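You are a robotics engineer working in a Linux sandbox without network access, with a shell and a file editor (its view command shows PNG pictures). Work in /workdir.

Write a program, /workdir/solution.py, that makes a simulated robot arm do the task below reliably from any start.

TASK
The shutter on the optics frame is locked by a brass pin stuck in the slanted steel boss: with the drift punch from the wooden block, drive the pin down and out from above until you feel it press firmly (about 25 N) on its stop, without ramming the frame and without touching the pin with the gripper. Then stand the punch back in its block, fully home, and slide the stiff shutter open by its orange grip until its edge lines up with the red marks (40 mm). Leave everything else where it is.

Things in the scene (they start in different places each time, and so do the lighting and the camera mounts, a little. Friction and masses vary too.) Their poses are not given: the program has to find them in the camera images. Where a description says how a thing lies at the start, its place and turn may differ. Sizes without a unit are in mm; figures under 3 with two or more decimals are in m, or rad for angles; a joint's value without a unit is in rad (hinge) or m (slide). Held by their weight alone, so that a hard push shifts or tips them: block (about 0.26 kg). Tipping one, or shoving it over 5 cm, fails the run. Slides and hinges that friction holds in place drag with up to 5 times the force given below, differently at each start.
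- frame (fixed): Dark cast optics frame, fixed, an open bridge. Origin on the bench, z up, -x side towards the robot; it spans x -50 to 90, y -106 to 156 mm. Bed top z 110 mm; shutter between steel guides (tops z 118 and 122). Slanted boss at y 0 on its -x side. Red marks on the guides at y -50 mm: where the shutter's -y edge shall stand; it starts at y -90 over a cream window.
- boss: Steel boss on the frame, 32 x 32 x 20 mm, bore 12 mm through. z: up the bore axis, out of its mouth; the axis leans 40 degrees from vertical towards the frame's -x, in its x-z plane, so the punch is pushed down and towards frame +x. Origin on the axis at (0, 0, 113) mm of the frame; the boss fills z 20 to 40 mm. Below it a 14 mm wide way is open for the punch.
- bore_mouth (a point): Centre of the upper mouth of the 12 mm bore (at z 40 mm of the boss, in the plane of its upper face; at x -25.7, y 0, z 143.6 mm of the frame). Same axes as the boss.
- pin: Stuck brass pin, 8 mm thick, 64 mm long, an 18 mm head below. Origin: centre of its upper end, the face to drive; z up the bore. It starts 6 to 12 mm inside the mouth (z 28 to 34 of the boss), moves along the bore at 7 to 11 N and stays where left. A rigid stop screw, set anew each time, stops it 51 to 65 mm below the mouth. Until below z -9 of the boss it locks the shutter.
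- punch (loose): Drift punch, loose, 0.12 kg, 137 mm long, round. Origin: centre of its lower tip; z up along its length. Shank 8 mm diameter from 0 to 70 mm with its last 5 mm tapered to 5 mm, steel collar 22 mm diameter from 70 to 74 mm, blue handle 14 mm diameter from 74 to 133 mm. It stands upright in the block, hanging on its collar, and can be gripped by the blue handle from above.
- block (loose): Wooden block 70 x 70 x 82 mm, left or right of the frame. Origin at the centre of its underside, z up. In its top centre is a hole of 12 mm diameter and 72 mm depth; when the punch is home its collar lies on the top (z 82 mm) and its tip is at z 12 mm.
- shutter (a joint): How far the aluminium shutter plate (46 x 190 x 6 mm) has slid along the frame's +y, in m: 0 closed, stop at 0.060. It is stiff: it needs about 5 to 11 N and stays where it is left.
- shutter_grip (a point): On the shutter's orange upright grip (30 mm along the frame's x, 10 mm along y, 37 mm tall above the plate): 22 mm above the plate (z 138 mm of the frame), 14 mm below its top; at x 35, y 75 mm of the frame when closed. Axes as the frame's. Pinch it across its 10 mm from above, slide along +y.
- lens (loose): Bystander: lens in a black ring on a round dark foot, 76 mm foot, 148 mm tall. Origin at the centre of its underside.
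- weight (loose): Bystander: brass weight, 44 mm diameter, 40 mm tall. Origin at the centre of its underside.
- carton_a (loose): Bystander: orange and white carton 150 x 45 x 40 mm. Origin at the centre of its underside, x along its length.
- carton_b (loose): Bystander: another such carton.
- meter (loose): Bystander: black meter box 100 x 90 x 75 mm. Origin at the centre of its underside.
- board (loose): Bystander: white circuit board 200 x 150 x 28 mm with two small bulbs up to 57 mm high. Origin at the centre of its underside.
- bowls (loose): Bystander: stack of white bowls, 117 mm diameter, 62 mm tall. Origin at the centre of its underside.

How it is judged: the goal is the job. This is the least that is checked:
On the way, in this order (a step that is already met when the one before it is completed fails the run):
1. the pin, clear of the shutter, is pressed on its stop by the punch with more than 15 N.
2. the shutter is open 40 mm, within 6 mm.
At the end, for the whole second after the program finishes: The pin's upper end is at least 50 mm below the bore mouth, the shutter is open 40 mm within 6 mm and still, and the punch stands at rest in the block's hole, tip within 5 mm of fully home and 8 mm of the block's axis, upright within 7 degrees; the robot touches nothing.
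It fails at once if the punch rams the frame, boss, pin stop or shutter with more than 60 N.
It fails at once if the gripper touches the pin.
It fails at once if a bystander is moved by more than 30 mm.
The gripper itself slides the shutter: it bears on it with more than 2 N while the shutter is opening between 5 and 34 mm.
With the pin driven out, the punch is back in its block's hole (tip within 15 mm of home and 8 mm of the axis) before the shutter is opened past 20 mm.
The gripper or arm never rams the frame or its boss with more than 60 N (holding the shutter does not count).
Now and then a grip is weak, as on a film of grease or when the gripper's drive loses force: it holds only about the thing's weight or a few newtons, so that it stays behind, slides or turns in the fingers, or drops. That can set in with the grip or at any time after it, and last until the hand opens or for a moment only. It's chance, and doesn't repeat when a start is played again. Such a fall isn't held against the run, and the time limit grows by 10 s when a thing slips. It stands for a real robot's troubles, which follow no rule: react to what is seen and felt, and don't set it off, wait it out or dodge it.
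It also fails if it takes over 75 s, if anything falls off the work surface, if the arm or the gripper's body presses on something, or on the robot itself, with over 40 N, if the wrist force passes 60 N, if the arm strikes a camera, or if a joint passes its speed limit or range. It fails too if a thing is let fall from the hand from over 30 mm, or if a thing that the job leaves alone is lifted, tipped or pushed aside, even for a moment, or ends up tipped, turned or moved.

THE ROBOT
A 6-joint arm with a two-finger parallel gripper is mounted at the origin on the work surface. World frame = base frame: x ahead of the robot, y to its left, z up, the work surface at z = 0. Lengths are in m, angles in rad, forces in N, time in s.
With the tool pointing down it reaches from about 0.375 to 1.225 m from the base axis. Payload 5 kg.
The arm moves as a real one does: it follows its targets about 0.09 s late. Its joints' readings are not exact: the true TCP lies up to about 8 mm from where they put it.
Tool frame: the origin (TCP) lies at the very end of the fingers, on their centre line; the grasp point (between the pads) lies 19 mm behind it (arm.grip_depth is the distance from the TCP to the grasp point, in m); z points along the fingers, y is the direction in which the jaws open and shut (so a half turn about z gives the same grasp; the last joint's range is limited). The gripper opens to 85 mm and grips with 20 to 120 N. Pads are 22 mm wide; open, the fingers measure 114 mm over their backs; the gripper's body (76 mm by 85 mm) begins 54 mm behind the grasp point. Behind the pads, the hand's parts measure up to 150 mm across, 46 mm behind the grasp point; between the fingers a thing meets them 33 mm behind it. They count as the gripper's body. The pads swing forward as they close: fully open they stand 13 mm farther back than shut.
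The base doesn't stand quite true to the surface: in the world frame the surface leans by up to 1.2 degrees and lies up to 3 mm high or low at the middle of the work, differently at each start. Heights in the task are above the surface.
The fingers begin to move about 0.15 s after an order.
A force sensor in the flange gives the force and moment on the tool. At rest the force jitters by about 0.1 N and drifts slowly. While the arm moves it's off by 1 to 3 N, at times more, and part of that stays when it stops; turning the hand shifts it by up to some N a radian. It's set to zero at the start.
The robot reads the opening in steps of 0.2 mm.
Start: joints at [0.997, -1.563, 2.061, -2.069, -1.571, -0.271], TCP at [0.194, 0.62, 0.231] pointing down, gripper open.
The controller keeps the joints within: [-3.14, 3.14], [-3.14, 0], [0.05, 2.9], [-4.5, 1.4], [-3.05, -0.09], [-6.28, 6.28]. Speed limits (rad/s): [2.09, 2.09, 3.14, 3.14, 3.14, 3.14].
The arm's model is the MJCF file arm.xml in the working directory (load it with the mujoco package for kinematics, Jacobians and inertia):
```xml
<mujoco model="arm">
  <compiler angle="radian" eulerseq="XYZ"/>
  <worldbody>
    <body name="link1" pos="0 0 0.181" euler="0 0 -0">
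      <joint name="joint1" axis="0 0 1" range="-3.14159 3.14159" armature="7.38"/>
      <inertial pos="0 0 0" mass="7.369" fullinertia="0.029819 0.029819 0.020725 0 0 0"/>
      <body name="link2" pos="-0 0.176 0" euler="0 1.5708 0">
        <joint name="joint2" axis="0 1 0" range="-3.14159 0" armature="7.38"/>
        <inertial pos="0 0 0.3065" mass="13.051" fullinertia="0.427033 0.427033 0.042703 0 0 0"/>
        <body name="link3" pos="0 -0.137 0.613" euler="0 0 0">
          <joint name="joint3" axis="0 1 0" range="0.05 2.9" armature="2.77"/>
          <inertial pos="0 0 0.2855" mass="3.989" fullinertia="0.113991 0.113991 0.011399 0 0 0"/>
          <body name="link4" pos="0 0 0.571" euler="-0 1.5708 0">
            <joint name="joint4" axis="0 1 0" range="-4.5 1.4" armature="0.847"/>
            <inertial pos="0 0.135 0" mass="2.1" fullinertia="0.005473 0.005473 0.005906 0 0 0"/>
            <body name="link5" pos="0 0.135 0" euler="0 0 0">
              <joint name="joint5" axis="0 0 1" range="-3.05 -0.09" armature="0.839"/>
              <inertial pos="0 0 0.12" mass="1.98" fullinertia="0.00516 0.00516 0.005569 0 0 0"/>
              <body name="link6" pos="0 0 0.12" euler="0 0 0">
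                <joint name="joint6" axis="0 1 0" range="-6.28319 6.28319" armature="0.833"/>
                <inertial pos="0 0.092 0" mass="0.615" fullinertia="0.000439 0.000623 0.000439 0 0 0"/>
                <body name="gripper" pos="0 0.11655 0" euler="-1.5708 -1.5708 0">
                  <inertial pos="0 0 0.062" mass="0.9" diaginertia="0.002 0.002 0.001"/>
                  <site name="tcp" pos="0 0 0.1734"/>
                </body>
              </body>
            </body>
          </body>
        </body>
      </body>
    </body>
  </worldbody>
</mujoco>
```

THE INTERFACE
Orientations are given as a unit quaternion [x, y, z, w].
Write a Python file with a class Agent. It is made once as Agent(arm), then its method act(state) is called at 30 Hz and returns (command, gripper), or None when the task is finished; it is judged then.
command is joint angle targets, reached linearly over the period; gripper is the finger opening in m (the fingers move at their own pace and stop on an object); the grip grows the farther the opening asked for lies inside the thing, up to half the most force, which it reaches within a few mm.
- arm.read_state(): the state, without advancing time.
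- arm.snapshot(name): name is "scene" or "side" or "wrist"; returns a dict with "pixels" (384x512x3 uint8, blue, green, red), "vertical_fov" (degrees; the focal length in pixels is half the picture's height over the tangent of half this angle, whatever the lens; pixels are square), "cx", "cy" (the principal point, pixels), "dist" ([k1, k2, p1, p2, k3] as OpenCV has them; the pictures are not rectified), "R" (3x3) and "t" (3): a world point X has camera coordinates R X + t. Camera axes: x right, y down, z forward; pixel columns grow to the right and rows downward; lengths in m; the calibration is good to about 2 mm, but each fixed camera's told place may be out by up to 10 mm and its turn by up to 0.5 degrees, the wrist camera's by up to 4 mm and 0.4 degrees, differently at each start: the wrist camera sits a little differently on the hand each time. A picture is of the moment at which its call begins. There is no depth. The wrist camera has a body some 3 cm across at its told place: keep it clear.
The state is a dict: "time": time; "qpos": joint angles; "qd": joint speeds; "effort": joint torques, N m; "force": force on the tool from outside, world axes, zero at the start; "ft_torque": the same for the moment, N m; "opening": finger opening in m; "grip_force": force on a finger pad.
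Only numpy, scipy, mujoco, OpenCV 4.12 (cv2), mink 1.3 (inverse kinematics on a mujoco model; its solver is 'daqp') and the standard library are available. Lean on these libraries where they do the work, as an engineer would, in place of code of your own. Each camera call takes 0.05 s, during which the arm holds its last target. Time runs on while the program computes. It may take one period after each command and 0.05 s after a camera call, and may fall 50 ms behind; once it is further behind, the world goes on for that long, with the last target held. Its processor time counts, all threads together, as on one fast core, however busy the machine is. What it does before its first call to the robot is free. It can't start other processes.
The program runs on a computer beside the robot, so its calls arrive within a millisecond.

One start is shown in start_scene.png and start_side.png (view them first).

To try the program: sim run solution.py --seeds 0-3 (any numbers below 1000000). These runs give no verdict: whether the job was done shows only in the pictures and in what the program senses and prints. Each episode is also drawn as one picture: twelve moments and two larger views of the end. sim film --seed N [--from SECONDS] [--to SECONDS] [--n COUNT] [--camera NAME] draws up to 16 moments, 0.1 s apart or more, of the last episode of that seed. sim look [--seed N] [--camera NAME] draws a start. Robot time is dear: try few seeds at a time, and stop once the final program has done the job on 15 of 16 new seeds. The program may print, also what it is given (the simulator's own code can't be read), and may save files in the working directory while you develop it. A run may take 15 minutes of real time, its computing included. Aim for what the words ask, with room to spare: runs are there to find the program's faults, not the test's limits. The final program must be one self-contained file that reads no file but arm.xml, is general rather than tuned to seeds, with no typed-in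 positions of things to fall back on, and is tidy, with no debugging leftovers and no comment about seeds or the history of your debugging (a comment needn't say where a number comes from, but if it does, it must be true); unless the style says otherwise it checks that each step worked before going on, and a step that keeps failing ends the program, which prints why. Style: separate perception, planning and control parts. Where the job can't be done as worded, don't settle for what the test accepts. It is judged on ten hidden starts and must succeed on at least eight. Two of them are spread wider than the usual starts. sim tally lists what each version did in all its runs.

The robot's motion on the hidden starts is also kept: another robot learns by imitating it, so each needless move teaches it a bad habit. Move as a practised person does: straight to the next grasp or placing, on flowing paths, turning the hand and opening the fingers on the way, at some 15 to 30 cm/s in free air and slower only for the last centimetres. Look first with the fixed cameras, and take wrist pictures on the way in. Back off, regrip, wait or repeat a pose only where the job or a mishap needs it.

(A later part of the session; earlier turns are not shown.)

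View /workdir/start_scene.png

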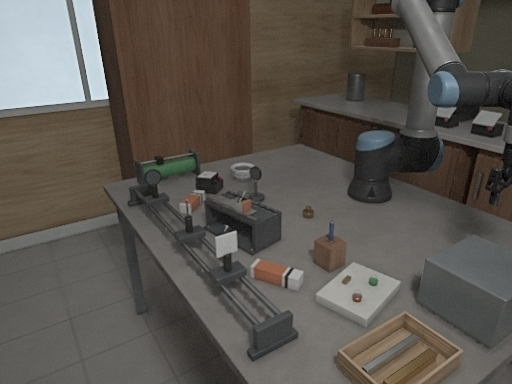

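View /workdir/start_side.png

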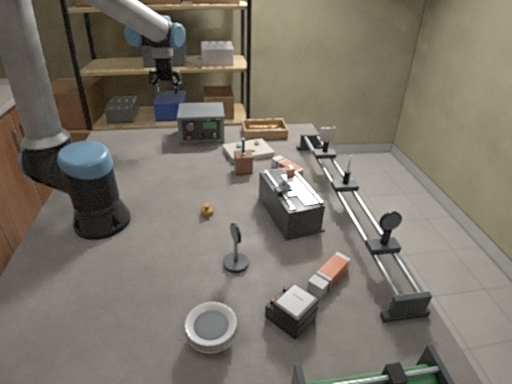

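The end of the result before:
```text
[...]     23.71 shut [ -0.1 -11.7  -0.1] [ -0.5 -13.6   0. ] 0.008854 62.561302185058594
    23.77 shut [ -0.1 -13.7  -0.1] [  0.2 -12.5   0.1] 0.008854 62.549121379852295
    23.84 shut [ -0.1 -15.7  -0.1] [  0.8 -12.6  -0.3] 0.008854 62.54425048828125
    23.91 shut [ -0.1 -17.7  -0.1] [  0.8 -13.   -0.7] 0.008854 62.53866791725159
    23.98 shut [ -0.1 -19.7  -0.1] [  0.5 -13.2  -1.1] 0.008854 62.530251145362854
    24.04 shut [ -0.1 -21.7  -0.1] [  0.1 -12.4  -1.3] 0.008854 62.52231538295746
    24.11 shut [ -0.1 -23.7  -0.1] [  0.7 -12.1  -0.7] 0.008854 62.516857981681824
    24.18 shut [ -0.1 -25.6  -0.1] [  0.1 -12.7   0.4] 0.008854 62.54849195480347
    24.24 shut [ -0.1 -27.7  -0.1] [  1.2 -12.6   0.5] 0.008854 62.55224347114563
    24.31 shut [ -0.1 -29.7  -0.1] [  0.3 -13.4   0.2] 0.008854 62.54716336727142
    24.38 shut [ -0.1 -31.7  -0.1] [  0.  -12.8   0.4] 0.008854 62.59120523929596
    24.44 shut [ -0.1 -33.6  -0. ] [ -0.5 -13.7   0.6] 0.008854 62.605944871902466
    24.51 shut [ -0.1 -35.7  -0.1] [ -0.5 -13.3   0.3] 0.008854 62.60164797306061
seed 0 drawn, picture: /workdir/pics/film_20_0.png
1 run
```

View /workdir/pics/film_20_0.png

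```bash
cd /workdir/dev; cat > shots.py <<'E'
import pickle,cv2,sys,numpy as np
S=pickle.load(open(f'/workdir/dev/data/{sys.argv[1]}.pkl','rb'))['shots']
ks=[int(k) for k in sys.argv[2].split(',')] if len(sys.argv)>2 else range(3,len(S))
sc=float(sys.argv[3]) if len(sys.argv)>3 else 1;n=int(4/sc)
L=[]
for k in ks:
    im=cv2.resize(S[k]['pixels'],None,fx=sc,fy=sc,interpolation=cv2.INTER_CUBIC);cv2.putText(im,'%d t=%.2f'%(k,S[k]['state']['time']),(5,18),0,.6,(0,255,0),2);L.append(im)
while len(L)%n:L.append(0*L[0])
cv2.imwrite('/workdir/dev/a.png',np.vstack([np.hstack(L[i:i+n]) for i in range(0,len(L),n)]))
E
python shots.py r0
```

View /workdir/dev/a.png

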